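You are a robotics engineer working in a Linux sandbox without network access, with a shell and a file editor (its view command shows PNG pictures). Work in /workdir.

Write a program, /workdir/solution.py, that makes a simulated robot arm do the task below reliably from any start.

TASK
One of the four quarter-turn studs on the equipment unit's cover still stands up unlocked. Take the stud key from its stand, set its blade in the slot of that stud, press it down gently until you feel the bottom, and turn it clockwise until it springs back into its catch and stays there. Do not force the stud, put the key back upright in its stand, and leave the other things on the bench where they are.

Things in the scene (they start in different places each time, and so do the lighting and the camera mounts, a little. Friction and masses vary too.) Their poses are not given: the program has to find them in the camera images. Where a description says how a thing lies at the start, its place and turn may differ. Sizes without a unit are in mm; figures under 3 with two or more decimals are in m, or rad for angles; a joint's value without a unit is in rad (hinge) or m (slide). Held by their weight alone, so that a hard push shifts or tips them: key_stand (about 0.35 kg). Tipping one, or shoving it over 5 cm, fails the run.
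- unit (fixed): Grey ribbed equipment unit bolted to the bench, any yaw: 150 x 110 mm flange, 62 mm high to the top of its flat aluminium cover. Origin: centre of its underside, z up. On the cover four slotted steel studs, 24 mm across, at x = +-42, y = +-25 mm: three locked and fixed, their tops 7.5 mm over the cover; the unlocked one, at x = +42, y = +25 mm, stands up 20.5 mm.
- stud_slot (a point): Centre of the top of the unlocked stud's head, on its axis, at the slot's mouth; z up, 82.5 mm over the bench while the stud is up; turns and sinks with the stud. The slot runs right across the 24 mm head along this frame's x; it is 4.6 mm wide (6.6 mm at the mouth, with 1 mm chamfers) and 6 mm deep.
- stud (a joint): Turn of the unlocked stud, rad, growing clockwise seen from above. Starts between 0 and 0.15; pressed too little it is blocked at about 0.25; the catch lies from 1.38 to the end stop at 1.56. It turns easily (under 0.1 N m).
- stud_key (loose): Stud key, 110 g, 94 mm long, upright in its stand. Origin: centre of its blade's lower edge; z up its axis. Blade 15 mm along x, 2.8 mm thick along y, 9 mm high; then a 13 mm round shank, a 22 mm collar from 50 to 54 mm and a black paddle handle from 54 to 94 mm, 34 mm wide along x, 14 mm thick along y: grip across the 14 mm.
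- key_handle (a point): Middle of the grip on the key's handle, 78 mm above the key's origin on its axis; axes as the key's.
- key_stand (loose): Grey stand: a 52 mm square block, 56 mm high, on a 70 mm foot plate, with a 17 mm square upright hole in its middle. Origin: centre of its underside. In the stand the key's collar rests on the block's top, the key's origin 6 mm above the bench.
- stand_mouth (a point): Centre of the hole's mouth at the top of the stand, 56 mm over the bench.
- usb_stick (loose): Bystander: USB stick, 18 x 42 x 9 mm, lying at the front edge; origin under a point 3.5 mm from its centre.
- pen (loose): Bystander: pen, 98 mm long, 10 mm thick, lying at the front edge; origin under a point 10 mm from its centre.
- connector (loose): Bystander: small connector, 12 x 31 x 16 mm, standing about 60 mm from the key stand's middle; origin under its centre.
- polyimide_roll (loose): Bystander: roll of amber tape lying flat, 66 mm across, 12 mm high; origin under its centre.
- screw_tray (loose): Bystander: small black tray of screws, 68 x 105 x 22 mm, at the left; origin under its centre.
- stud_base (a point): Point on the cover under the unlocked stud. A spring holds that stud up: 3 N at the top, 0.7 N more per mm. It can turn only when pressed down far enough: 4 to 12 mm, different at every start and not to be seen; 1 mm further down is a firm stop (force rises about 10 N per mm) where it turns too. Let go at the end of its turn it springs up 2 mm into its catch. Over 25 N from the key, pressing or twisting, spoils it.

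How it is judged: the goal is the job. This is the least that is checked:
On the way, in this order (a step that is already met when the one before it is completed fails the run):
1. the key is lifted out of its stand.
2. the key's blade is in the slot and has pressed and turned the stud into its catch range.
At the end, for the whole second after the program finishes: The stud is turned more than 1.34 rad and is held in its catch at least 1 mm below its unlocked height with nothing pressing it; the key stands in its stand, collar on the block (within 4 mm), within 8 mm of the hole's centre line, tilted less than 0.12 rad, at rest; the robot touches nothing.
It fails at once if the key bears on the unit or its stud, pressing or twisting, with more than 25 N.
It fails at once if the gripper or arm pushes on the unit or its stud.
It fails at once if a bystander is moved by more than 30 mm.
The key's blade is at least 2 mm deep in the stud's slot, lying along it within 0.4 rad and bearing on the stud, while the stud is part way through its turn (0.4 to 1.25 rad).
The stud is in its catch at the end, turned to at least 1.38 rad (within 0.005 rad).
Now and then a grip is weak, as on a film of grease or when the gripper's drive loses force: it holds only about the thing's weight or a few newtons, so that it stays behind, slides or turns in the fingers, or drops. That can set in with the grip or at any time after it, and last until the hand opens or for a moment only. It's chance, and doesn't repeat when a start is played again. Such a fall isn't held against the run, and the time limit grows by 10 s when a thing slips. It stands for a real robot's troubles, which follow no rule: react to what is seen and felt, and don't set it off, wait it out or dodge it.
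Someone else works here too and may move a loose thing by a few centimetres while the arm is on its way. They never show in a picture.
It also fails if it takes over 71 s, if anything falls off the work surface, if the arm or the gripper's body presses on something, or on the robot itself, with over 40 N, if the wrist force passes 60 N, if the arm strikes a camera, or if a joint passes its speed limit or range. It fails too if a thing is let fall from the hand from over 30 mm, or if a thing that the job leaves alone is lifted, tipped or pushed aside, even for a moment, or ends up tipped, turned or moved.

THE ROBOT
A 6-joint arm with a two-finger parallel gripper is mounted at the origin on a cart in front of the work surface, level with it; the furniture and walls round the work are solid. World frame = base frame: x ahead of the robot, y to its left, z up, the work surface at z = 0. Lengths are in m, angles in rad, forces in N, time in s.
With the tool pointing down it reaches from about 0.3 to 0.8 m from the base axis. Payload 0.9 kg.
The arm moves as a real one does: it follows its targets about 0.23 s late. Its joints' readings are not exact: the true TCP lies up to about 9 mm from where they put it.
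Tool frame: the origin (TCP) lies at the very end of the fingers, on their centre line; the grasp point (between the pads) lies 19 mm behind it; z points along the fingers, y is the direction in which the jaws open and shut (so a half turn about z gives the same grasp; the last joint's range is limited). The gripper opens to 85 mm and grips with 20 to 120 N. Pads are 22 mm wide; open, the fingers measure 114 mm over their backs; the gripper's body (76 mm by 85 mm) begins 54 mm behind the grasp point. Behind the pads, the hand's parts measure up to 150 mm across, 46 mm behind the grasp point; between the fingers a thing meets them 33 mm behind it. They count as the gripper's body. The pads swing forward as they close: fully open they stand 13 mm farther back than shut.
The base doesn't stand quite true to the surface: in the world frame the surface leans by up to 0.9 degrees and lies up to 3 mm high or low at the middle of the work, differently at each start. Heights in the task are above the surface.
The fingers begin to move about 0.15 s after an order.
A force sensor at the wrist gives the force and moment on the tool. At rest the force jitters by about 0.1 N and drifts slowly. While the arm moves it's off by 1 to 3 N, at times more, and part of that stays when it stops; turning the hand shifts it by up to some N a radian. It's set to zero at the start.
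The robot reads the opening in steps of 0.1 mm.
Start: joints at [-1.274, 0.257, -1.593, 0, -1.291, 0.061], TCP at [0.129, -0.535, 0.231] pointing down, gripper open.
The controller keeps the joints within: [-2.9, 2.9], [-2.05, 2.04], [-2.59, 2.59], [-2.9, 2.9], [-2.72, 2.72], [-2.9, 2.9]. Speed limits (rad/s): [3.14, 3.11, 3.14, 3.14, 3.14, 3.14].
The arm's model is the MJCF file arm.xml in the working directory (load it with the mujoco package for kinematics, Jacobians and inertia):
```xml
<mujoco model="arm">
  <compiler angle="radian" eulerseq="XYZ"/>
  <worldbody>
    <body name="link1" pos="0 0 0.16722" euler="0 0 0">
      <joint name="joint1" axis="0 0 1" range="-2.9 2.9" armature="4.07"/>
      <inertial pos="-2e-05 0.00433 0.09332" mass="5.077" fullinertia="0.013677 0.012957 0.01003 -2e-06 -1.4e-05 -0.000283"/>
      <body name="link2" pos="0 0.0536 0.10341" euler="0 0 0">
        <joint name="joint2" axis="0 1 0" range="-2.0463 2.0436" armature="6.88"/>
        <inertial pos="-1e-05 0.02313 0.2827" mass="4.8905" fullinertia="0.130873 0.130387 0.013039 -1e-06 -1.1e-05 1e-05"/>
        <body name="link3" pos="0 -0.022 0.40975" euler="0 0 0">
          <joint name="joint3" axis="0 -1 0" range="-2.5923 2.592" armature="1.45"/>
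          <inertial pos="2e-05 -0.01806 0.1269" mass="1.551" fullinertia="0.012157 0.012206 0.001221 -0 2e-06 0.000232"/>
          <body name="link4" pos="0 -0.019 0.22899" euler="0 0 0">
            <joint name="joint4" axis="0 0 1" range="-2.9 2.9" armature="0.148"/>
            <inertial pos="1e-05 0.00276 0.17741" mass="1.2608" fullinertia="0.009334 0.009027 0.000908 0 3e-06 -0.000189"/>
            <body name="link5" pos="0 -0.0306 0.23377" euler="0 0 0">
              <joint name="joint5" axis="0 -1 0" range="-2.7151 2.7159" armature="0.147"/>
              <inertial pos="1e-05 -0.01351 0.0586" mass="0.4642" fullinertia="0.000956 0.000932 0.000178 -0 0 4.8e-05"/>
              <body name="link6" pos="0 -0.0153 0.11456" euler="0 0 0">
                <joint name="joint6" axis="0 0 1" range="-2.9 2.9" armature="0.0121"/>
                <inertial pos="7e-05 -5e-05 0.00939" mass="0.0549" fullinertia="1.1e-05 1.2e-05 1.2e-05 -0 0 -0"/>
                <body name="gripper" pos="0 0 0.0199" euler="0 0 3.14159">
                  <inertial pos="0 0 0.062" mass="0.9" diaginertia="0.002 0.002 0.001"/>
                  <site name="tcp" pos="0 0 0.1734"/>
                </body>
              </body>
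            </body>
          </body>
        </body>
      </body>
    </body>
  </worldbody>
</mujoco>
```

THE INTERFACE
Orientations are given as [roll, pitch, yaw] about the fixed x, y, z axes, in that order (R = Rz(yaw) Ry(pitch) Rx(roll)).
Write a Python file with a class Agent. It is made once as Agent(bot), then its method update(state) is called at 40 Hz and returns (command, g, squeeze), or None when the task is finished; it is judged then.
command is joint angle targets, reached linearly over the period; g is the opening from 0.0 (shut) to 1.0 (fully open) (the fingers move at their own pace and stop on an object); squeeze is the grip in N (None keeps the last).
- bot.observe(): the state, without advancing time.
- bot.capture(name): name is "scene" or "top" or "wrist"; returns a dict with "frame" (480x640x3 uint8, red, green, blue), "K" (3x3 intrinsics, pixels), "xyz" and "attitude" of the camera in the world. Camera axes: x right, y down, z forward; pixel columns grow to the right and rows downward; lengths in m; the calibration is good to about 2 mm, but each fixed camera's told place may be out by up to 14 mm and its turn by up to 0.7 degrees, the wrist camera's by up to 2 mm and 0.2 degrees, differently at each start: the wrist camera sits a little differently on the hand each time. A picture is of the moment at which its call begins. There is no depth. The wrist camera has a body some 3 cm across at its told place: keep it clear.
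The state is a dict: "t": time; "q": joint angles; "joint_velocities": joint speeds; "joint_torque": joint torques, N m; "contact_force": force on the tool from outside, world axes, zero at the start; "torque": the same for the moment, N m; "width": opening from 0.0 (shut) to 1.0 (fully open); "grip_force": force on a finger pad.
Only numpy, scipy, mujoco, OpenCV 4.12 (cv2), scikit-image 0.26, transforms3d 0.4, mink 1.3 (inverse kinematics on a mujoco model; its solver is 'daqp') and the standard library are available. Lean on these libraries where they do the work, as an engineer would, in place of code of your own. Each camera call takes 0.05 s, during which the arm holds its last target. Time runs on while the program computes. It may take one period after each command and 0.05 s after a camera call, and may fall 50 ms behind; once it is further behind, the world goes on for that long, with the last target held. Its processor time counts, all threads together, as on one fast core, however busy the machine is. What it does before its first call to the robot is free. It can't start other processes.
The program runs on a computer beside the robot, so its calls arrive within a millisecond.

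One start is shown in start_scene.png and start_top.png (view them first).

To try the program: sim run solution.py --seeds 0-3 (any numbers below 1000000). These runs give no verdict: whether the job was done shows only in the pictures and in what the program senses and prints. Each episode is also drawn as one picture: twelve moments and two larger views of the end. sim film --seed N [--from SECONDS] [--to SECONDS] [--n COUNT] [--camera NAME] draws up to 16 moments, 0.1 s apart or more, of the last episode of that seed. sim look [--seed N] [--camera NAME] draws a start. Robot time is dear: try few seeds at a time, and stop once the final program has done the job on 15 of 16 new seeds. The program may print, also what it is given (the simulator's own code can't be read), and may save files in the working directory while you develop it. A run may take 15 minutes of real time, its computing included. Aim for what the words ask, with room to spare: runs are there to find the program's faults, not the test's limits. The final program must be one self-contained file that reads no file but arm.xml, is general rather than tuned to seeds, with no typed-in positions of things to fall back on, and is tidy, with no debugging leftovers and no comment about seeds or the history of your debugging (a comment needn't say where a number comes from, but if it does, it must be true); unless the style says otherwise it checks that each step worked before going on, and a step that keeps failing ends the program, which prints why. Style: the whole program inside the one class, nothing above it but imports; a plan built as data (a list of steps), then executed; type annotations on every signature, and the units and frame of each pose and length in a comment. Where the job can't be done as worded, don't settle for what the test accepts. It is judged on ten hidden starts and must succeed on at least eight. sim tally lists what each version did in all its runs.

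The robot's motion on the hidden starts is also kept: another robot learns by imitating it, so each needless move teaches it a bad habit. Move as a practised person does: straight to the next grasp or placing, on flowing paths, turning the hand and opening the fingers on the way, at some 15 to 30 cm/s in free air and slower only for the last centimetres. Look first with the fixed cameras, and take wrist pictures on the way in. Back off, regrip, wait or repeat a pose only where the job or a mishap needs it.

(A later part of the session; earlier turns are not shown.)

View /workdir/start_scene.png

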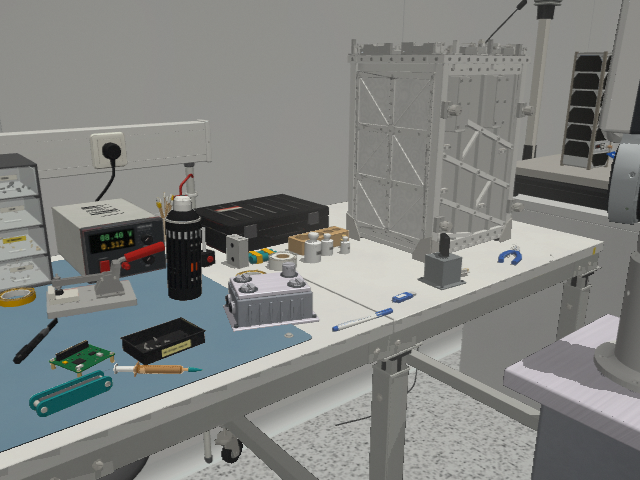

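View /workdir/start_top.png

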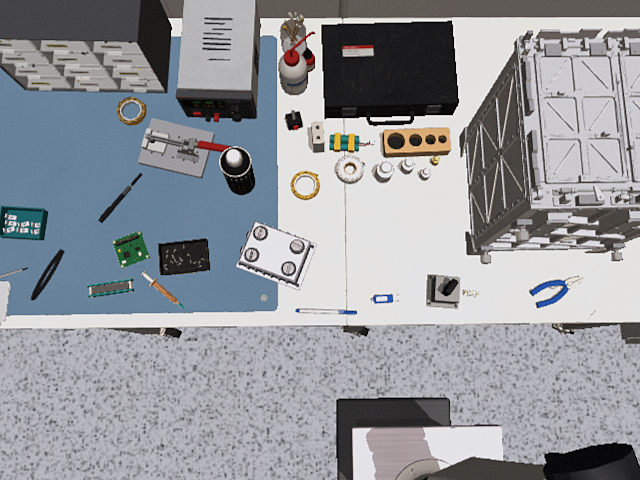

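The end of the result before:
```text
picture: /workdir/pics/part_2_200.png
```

```bash
cd /workdir && sim run solution.py --seeds 204-209
```

View /workdir/pics/part_2_200.png

```text
seed 204: ran (19.62 s)
  peaks (forces smoothed over 0.04 s; joint_speed as a share of its limit): {'wrist_N': 10.36, 'joint_speed': 0.4}
  printed:
    The stud is locked and the key is back in its stand.
seed 205: ran (19.3 s)
  peaks (forces smoothed over 0.04 s; joint_speed as a share of its limit): {'wrist_N': 11.12, 'joint_speed': 0.42}
  printed:
    The stud is locked and the key is back in its stand.
seed 206: ran (20.65 s)
  peaks (forces smoothed over 0.04 s; joint_speed as a share of its limit): {'wrist_N': 11.44, 'joint_speed': 0.33}
  printed:
    The stud is locked and the key is back in its stand.
seed 207: ran (20.52 s)
  peaks (forces smoothed over 0.04 s; joint_speed as a share of its limit): {'wrist_N': 12.77, 'joint_speed': 0.5}
  printed:
    The stud is locked and the key is back in its stand.
seed 208: ran (19.07 s)
  peaks (forces smoothed over 0.04 s; joint_speed as a share of its limit): {'wrist_N': 14.68, 'joint_speed': 0.36}
  printed:
    The stud is locked and the key is back in its stand.
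seed 209: ran (19.5 s)
  peaks (forces smoothed over 0.04 s; joint_speed as a share of its limit): {'wrist_N': 9.55, 'joint_speed': 0.48}
  printed:
    The stud is locked and the key is back in its stand.
seed 204 drawn, picture: /workdir/pics/film_108_204.png
seed 205 drawn, picture: /workdir/pics/film_108_205.png
seed 206 drawn, picture: /workdir/pics/film_108_206.png
seed 207 drawn, picture: /workdir/pics/film_108_207.png
seed 208 drawn, picture: /workdir/pics/film_108_208.png
seed 209 drawn, picture: /workdir/pics/film_108_209.png
6 run
```

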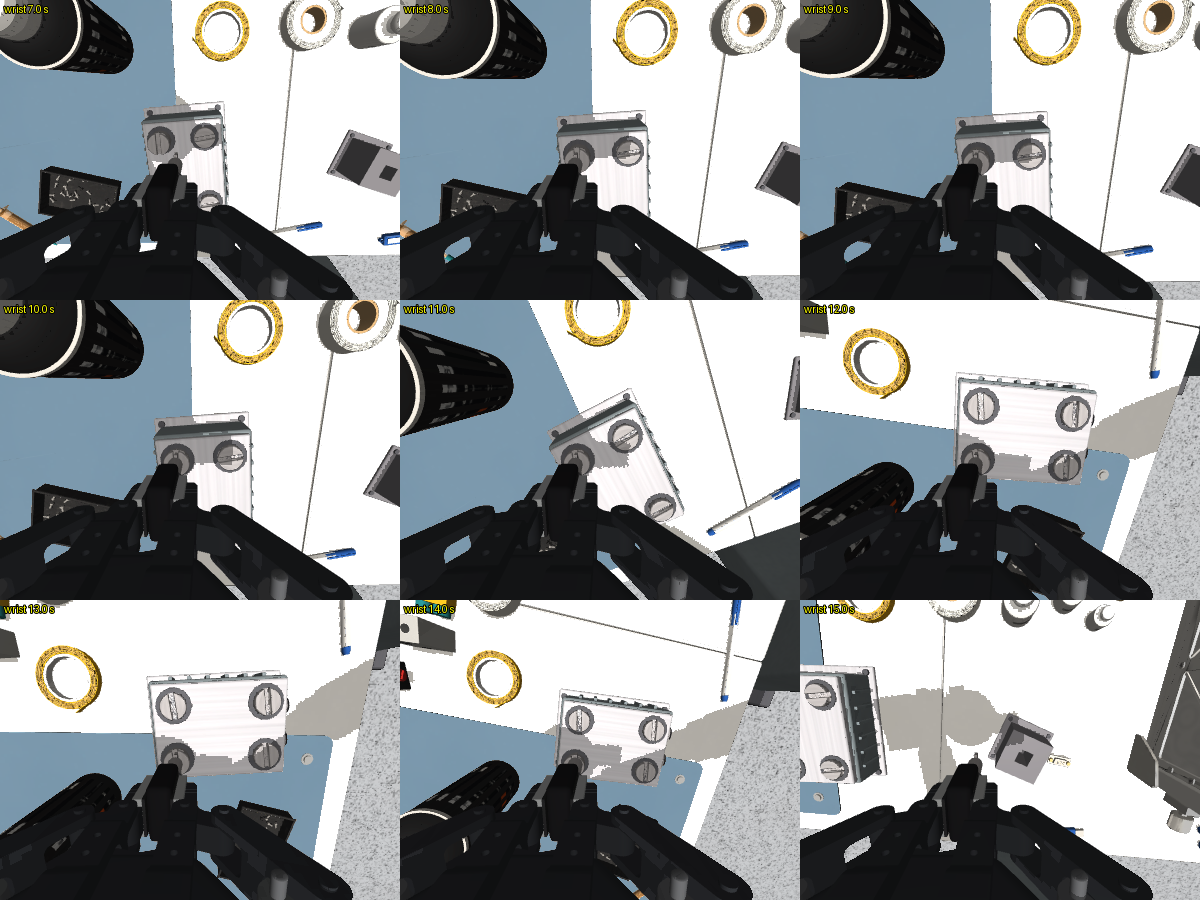

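```bash
cd /workdir && sim run solution.py --seeds 210-215
```

```text
seed 210: ran (19.35 s)
  peaks (forces smoothed over 0.04 s; joint_speed as a share of its limit): {'wrist_N': 8.54, 'joint_speed': 0.58}
  printed:
    The stud is locked and the key is back in its stand.
seed 211: ran (19.0 s)
  peaks (forces smoothed over 0.04 s; joint_speed as a share of its limit): {'wrist_N': 10.14, 'joint_speed': 0.4}
  printed:
    The stud is locked and the key is back in its stand.
seed 212: ran (20.0 s)
  peaks (forces smoothed over 0.04 s; joint_speed as a share of its limit): {'wrist_N': 12.74, 'joint_speed': 0.33}
  printed:
    The stud is locked and the key is back in its stand.
seed 213: ran (20.75 s)
  peaks (forces smoothed over 0.04 s; joint_speed as a share of its limit): {'wrist_N': 14.91, 'joint_speed': 0.43}
  printed:
    The stud is locked and the key is back in its stand.
seed 214: ran (19.6 s)
  peaks (forces smoothed over 0.04 s; joint_speed as a share of its limit): {'wrist_N': 13.65, 'joint_speed': 0.36}
  printed:
    The stud is locked and the key is back in its stand.
seed 215: ran (21.27 s)
  peaks (forces smoothed over 0.04 s; joint_speed as a share of its limit): {'wrist_N': 13.6, 'joint_speed': 0.39}
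  printed:
    The stud is locked and the key is back in its stand.
seed 210 drawn, picture: /workdir/pics/film_114_210.png
seed 211 drawn, picture: /workdir/pics/film_114_211.png
seed 212 drawn, picture: /workdir/pics/film_114_212.png
seed 213 drawn, picture: /workdir/pics/film_114_213.png
seed 214 drawn, picture: /workdir/pics/film_114_214.png
seed 215 drawn, picture: /workdir/pics/film_114_215.png
6 run
```

```bash
cd /workdir && for s in $(seq 200 215); do sim look --seed $s --camera top | sed 's/picture: //' | xargs -I{} cp {} /tmp/start_$s.png; done; python3 - <<'EOF'
import cv2,numpy as np,glob
T=[];W=[];D=[]
for s in range(200,216):
    f=cv2.imread(glob.glob(f'pics/film_*_{s}.png')[-1]); end=f[675:1125,600:1200]; wr=f[675:1125,:600]
    st=cv2.resize(cv2.imread(f'/tmp/start_{s}.png'),(600,450),interpolation=cv2.INTER_AREA)
    g=cv2.cvtColor(st,cv2.COLOR_BGR2GRAY)
    # centre of the unit: best match of dark washers on a bright cover
    c=cv2.HoughCircles(cv2.resize(g[170:320,200:460],None,fx=3,fy=3),cv2.HOUGH_GRADIENT,1,45,param1=100,param2=16,minRadius=19,maxRadius=26)[0][:,:2]/3+[200,170]
    n=(np.linalg.norm(c[:,None]-c[None],axis=2)<48); i=(n.sum(1)-np.arange(len(c))*.1).argmax(); m=c[n[i]][:4].mean(0)
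    cr=lambda im:cv2.resize(cv2.getRectSubPix(im,(76,76),tuple(map(float,m))),None,fx=3.1,fy=3.1,interpolation=cv2.INTER_CUBIC)
    t=np.hstack([cr(st),cr(end)]); cv2.putText(t,str(s),(3,20),0,.7,(0,0,255),2); T.append(t)
    w=wr[130:310,180:370].copy(); cv2.putText(w,str(s),(3,20),0,.7,(0,0,255),2); W.append(w)
    d=np.hstack([st[140:320,160:470],end[140:320,160:470]]); cv2.putText(d,str(s),(3,20),0,.7,(0,0,255),2); D.append(d)
cv2.imwrite('pics/a.png',np.vstack([np.hstack(T[i:i+4]) for i in range(0,16,4)]))
cv2.imwrite('pics/b.png',np.vstack([np.hstack(W[i:i+8]) for i in range(0,16,8)]))
cv2.imwrite('pics/c.png',np.vstack([np.hstack(D[i:i+3]) for i in range(0,15,3)]+[np.hstack([D[15],D[0]*0,D[0]*0])]))
EOF
```

View /workdir/pics/a.png

View /workdir/pics/b.png

View /workdir/pics/c.png

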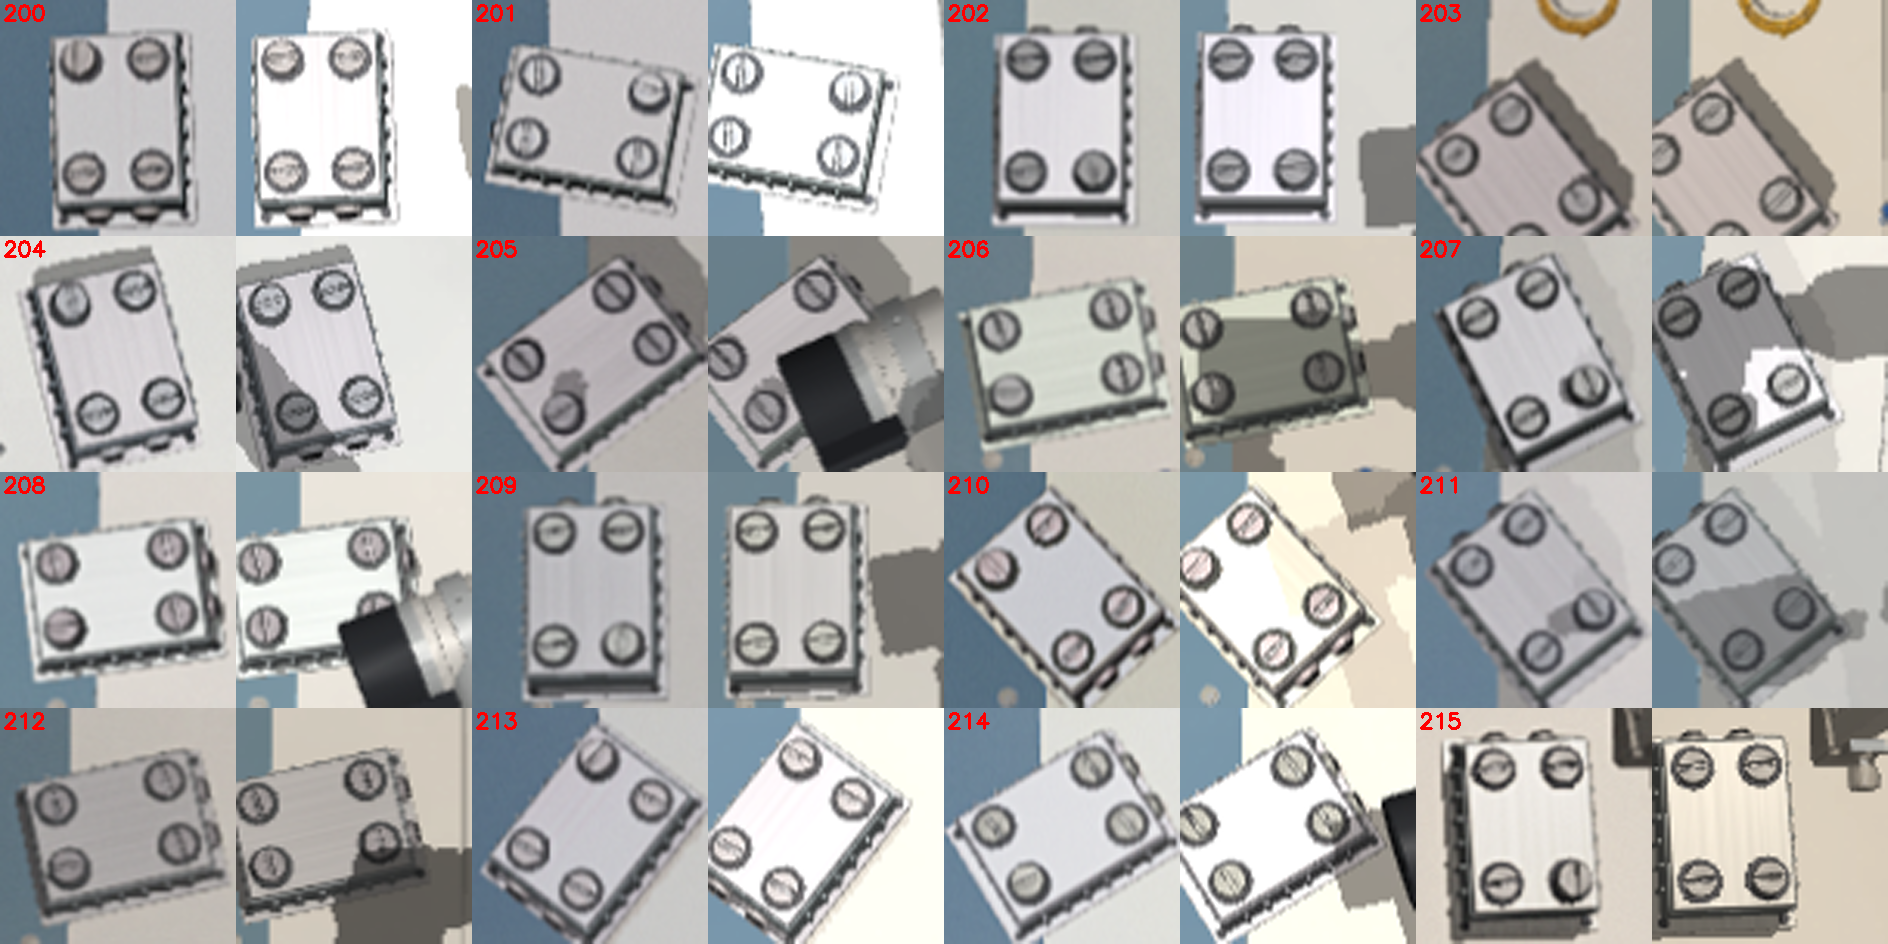

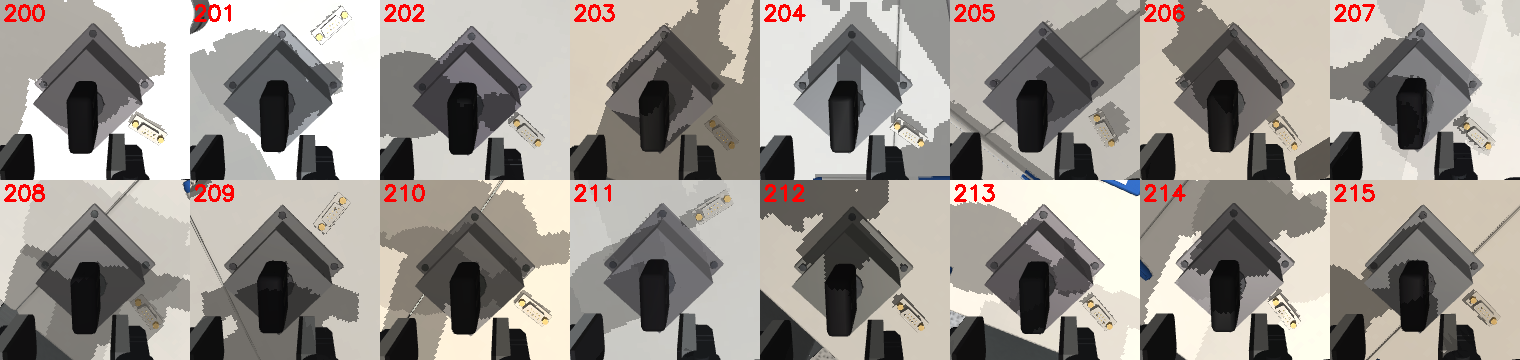

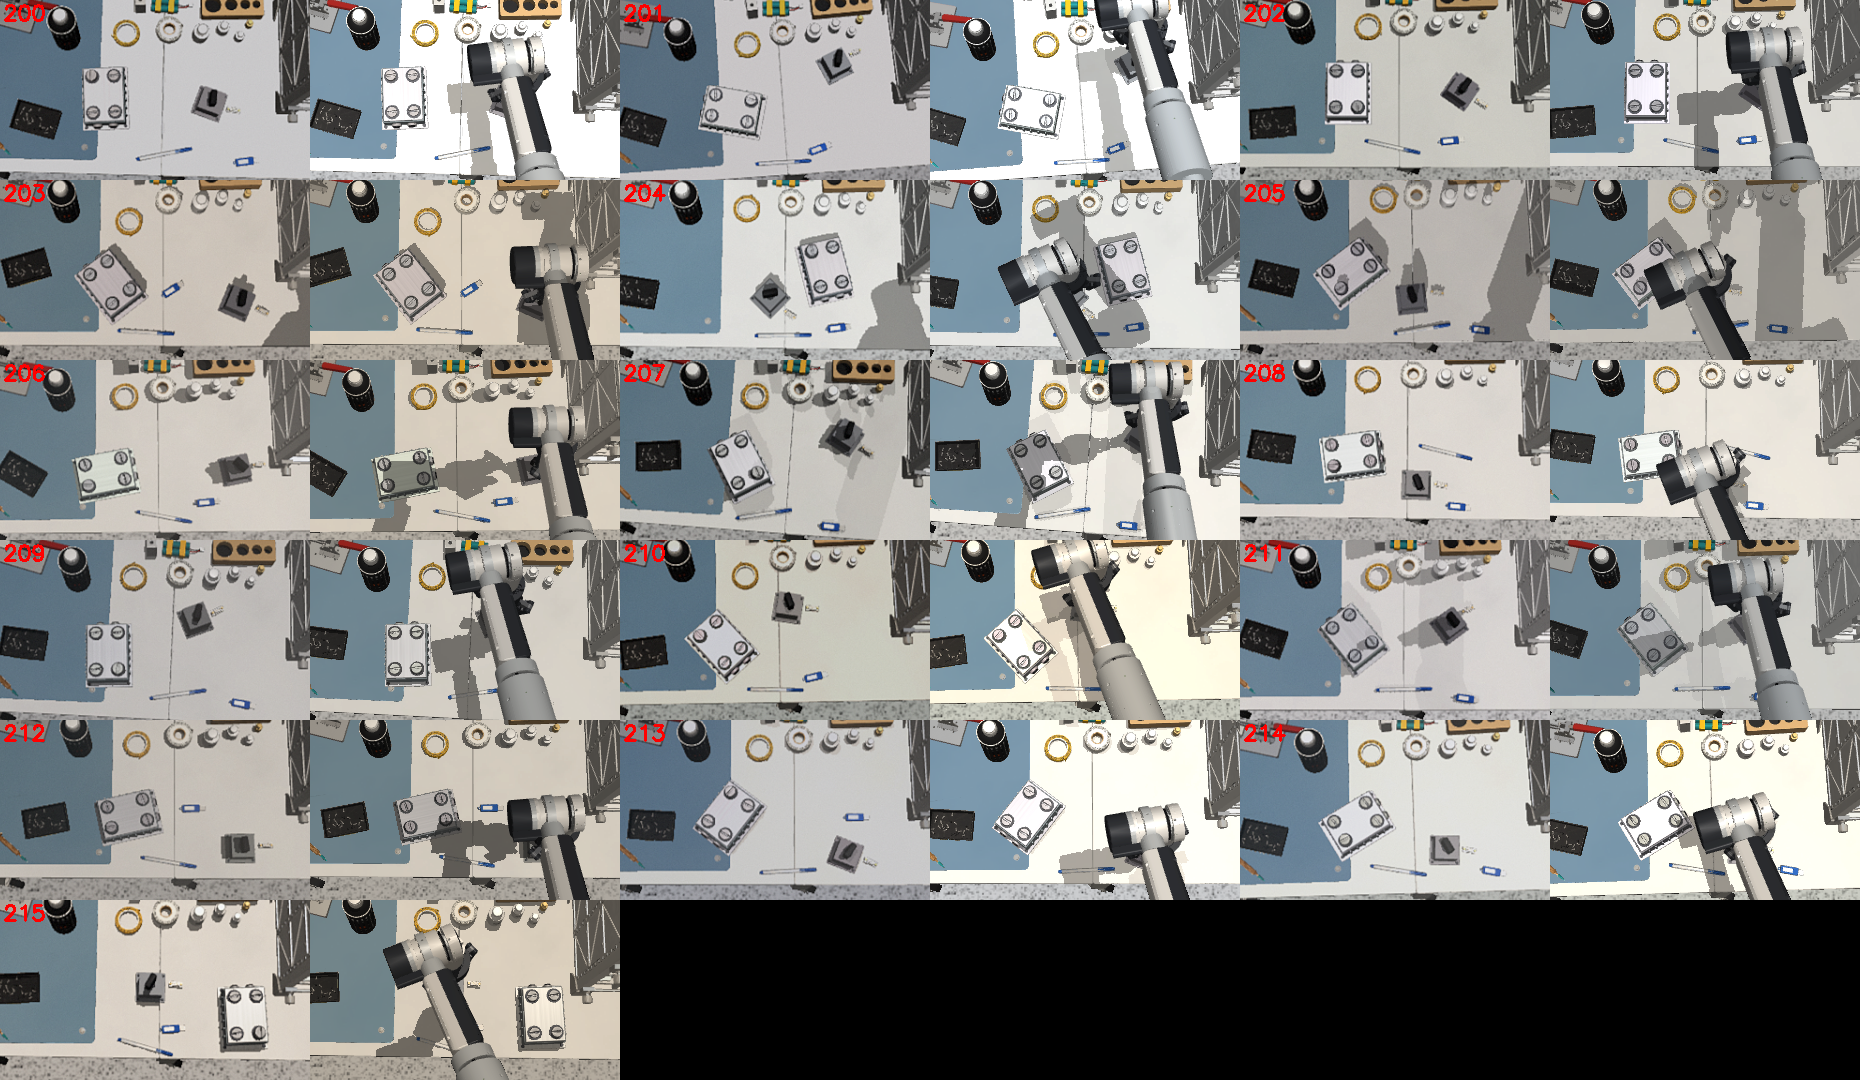

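```bash
cd /workdir && sim film --seed 215 --from 7.5 --to 16 --n 9 --camera wrist; sim tally | tail -25; md5sum solution.py; grep -n -i "seed\|debug\|open(\|pickle" solution.py; python3 - <<'EOF'
import ast
t=ast.parse(open('/workdir/solution.py').read())
print([type(n).__name__ for n in t.body])
for n in ast.walk(t):
    if isinstance(n,ast.FunctionDef):
        if n.returns is None or any(a.annotation is None and a.arg!='self' for a in n.args.args): print('unannotated',n.name)
src=open('/workdir/solution.py').read()
for n in ast.walk(t):
    if isinstance(n,ast.FunctionDef) and src.count(n.name)<2: print('unused',n.name)
EOF
```

```text
picture: /workdir/pics/part_3_215.png
versions 1-4: 64 runs
version 5, dev/logged.py: 6 runs, on seeds 6-11; peak wrist force 20 N, highest fall 0 mm, largest shift of a thing to be left alone 0 mm
version 6, dev/logged.py: 6 runs, on seeds 11-16; peak wrist force 16 N, highest fall 0 mm, largest shift of a thing to be left alone 0 mm
version 7, dev/inj_AM.py: 1 runs, on seeds 17; peak wrist force 11 N, highest fall 0 mm, largest shift of a thing to be left alone 0 mm
version 8, dev/inj_C.py: 1 runs, on seeds 18; peak wrist force 10 N, highest fall 0 mm, largest shift of a thing to be left alone 0 mm
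version 9, dev/inj_BF.py: 1 runs, on seeds 19; peak wrist force 11 N, highest fall 0 mm, largest shift of a thing to be left alone 0 mm
version 10, dev/inj_D.py: 1 runs, on seeds 20; peak wrist force 45 N, highest fall 0 mm, largest shift of a thing to be left alone 0 mm
version 11, dev/inj_L.py: 1 runs, on seeds 21; peak wrist force 11 N, highest fall 0 mm, largest shift of a thing to be left alone 0 mm
version 12, dev/inj_D.py: 1 runs, on seeds 20; peak wrist force 14 N, highest fall 0 mm, largest shift of a thing to be left alone 0 mm
version 13, dev/inj_S.py: 1 runs, on seeds 22; peak wrist force 12 N, highest fall 0 mm, largest shift of a thing to be left alone 0 mm
version 14, dev/logged.py: 12 runs, on seeds 30-41; peak wrist force 14 N, highest fall 0 mm, largest shift of a thing to be left alone 0 mm
version 15, dev/logged.py: 3 runs, on seeds 114,135,138; peak wrist force 12 N, highest fall 0 mm, largest shift of a thing to be left alone 0 mm
version 16, solution.py as it stands: 16 runs, on seeds 200-215; peak wrist force 15 N, highest fall 0 mm, largest shift of a thing to be left alone 0 mm
eabbb84e8448863871b44dfa2b1e4035  solution.py
['ImportFrom', 'ImportFrom', 'ImportFrom', 'ImportFrom', 'Import', 'Import', 'Import', 'Import', 'ImportFrom', 'ImportFrom', 'ClassDef']
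```

View /workdir/pics/part_3_215.png

```bash
cd /workdir && sim tally --help 2>&1 | head; sim tally | head -5
```

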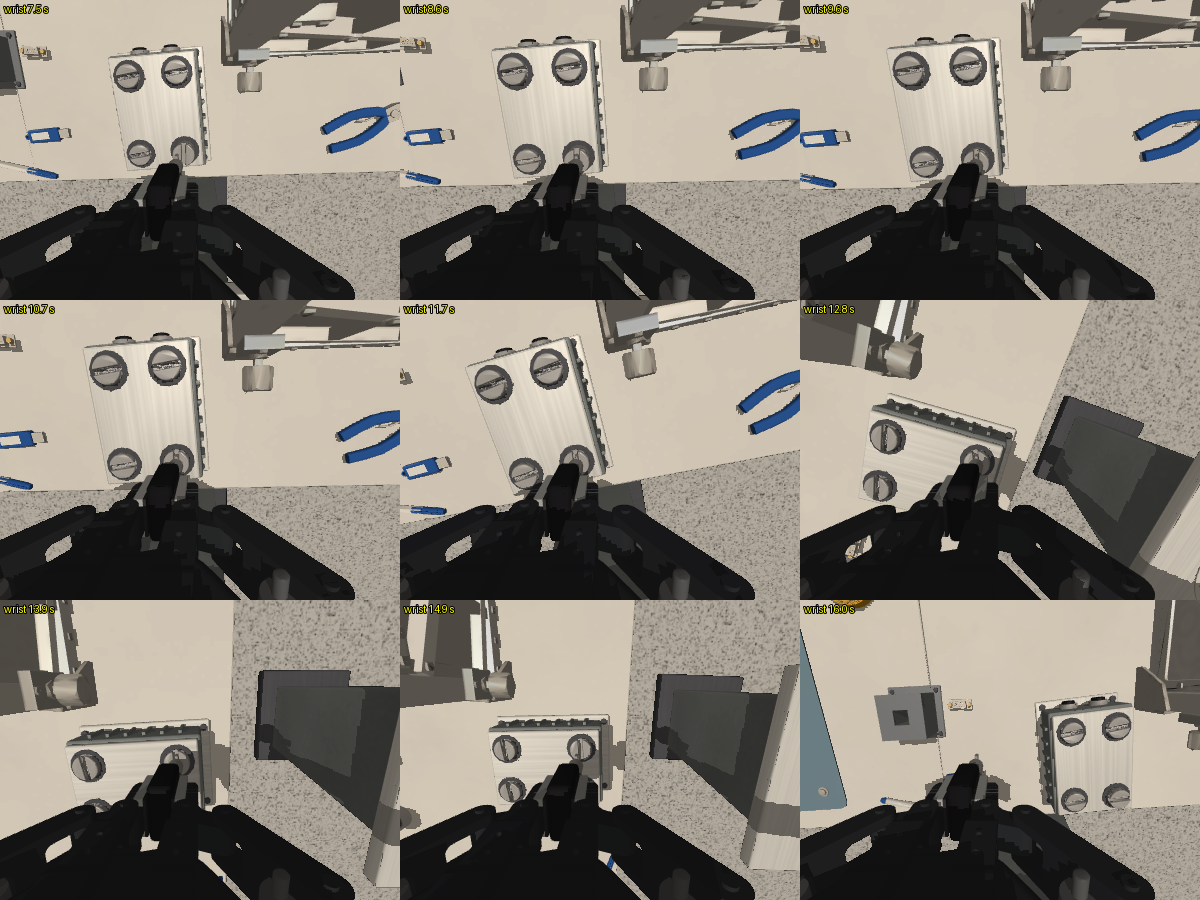

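```text
usage: sim tally [-h] [program]

positional arguments:
  program

options:
  -h, --help  show this help message and exit
versions 1-4: 64 runs
version 5, dev/logged.py: 6 runs, on seeds 6-11; peak wrist force 20 N, highest fall 0 mm, largest shift of a thing to be left alone 0 mm
version 6, dev/logged.py: 6 runs, on seeds 11-16; peak wrist force 16 N, highest fall 0 mm, largest shift of a thing to be left alone 0 mm
version 7, dev/inj_AM.py: 1 runs, on seeds 17; peak wrist force 11 N, highest fall 0 mm, largest shift of a thing to be left alone 0 mm
version 8, dev/inj_C.py: 1 runs, on seeds 18; peak wrist force 10 N, highest fall 0 mm, largest shift of a thing to be left alone 0 mm
```

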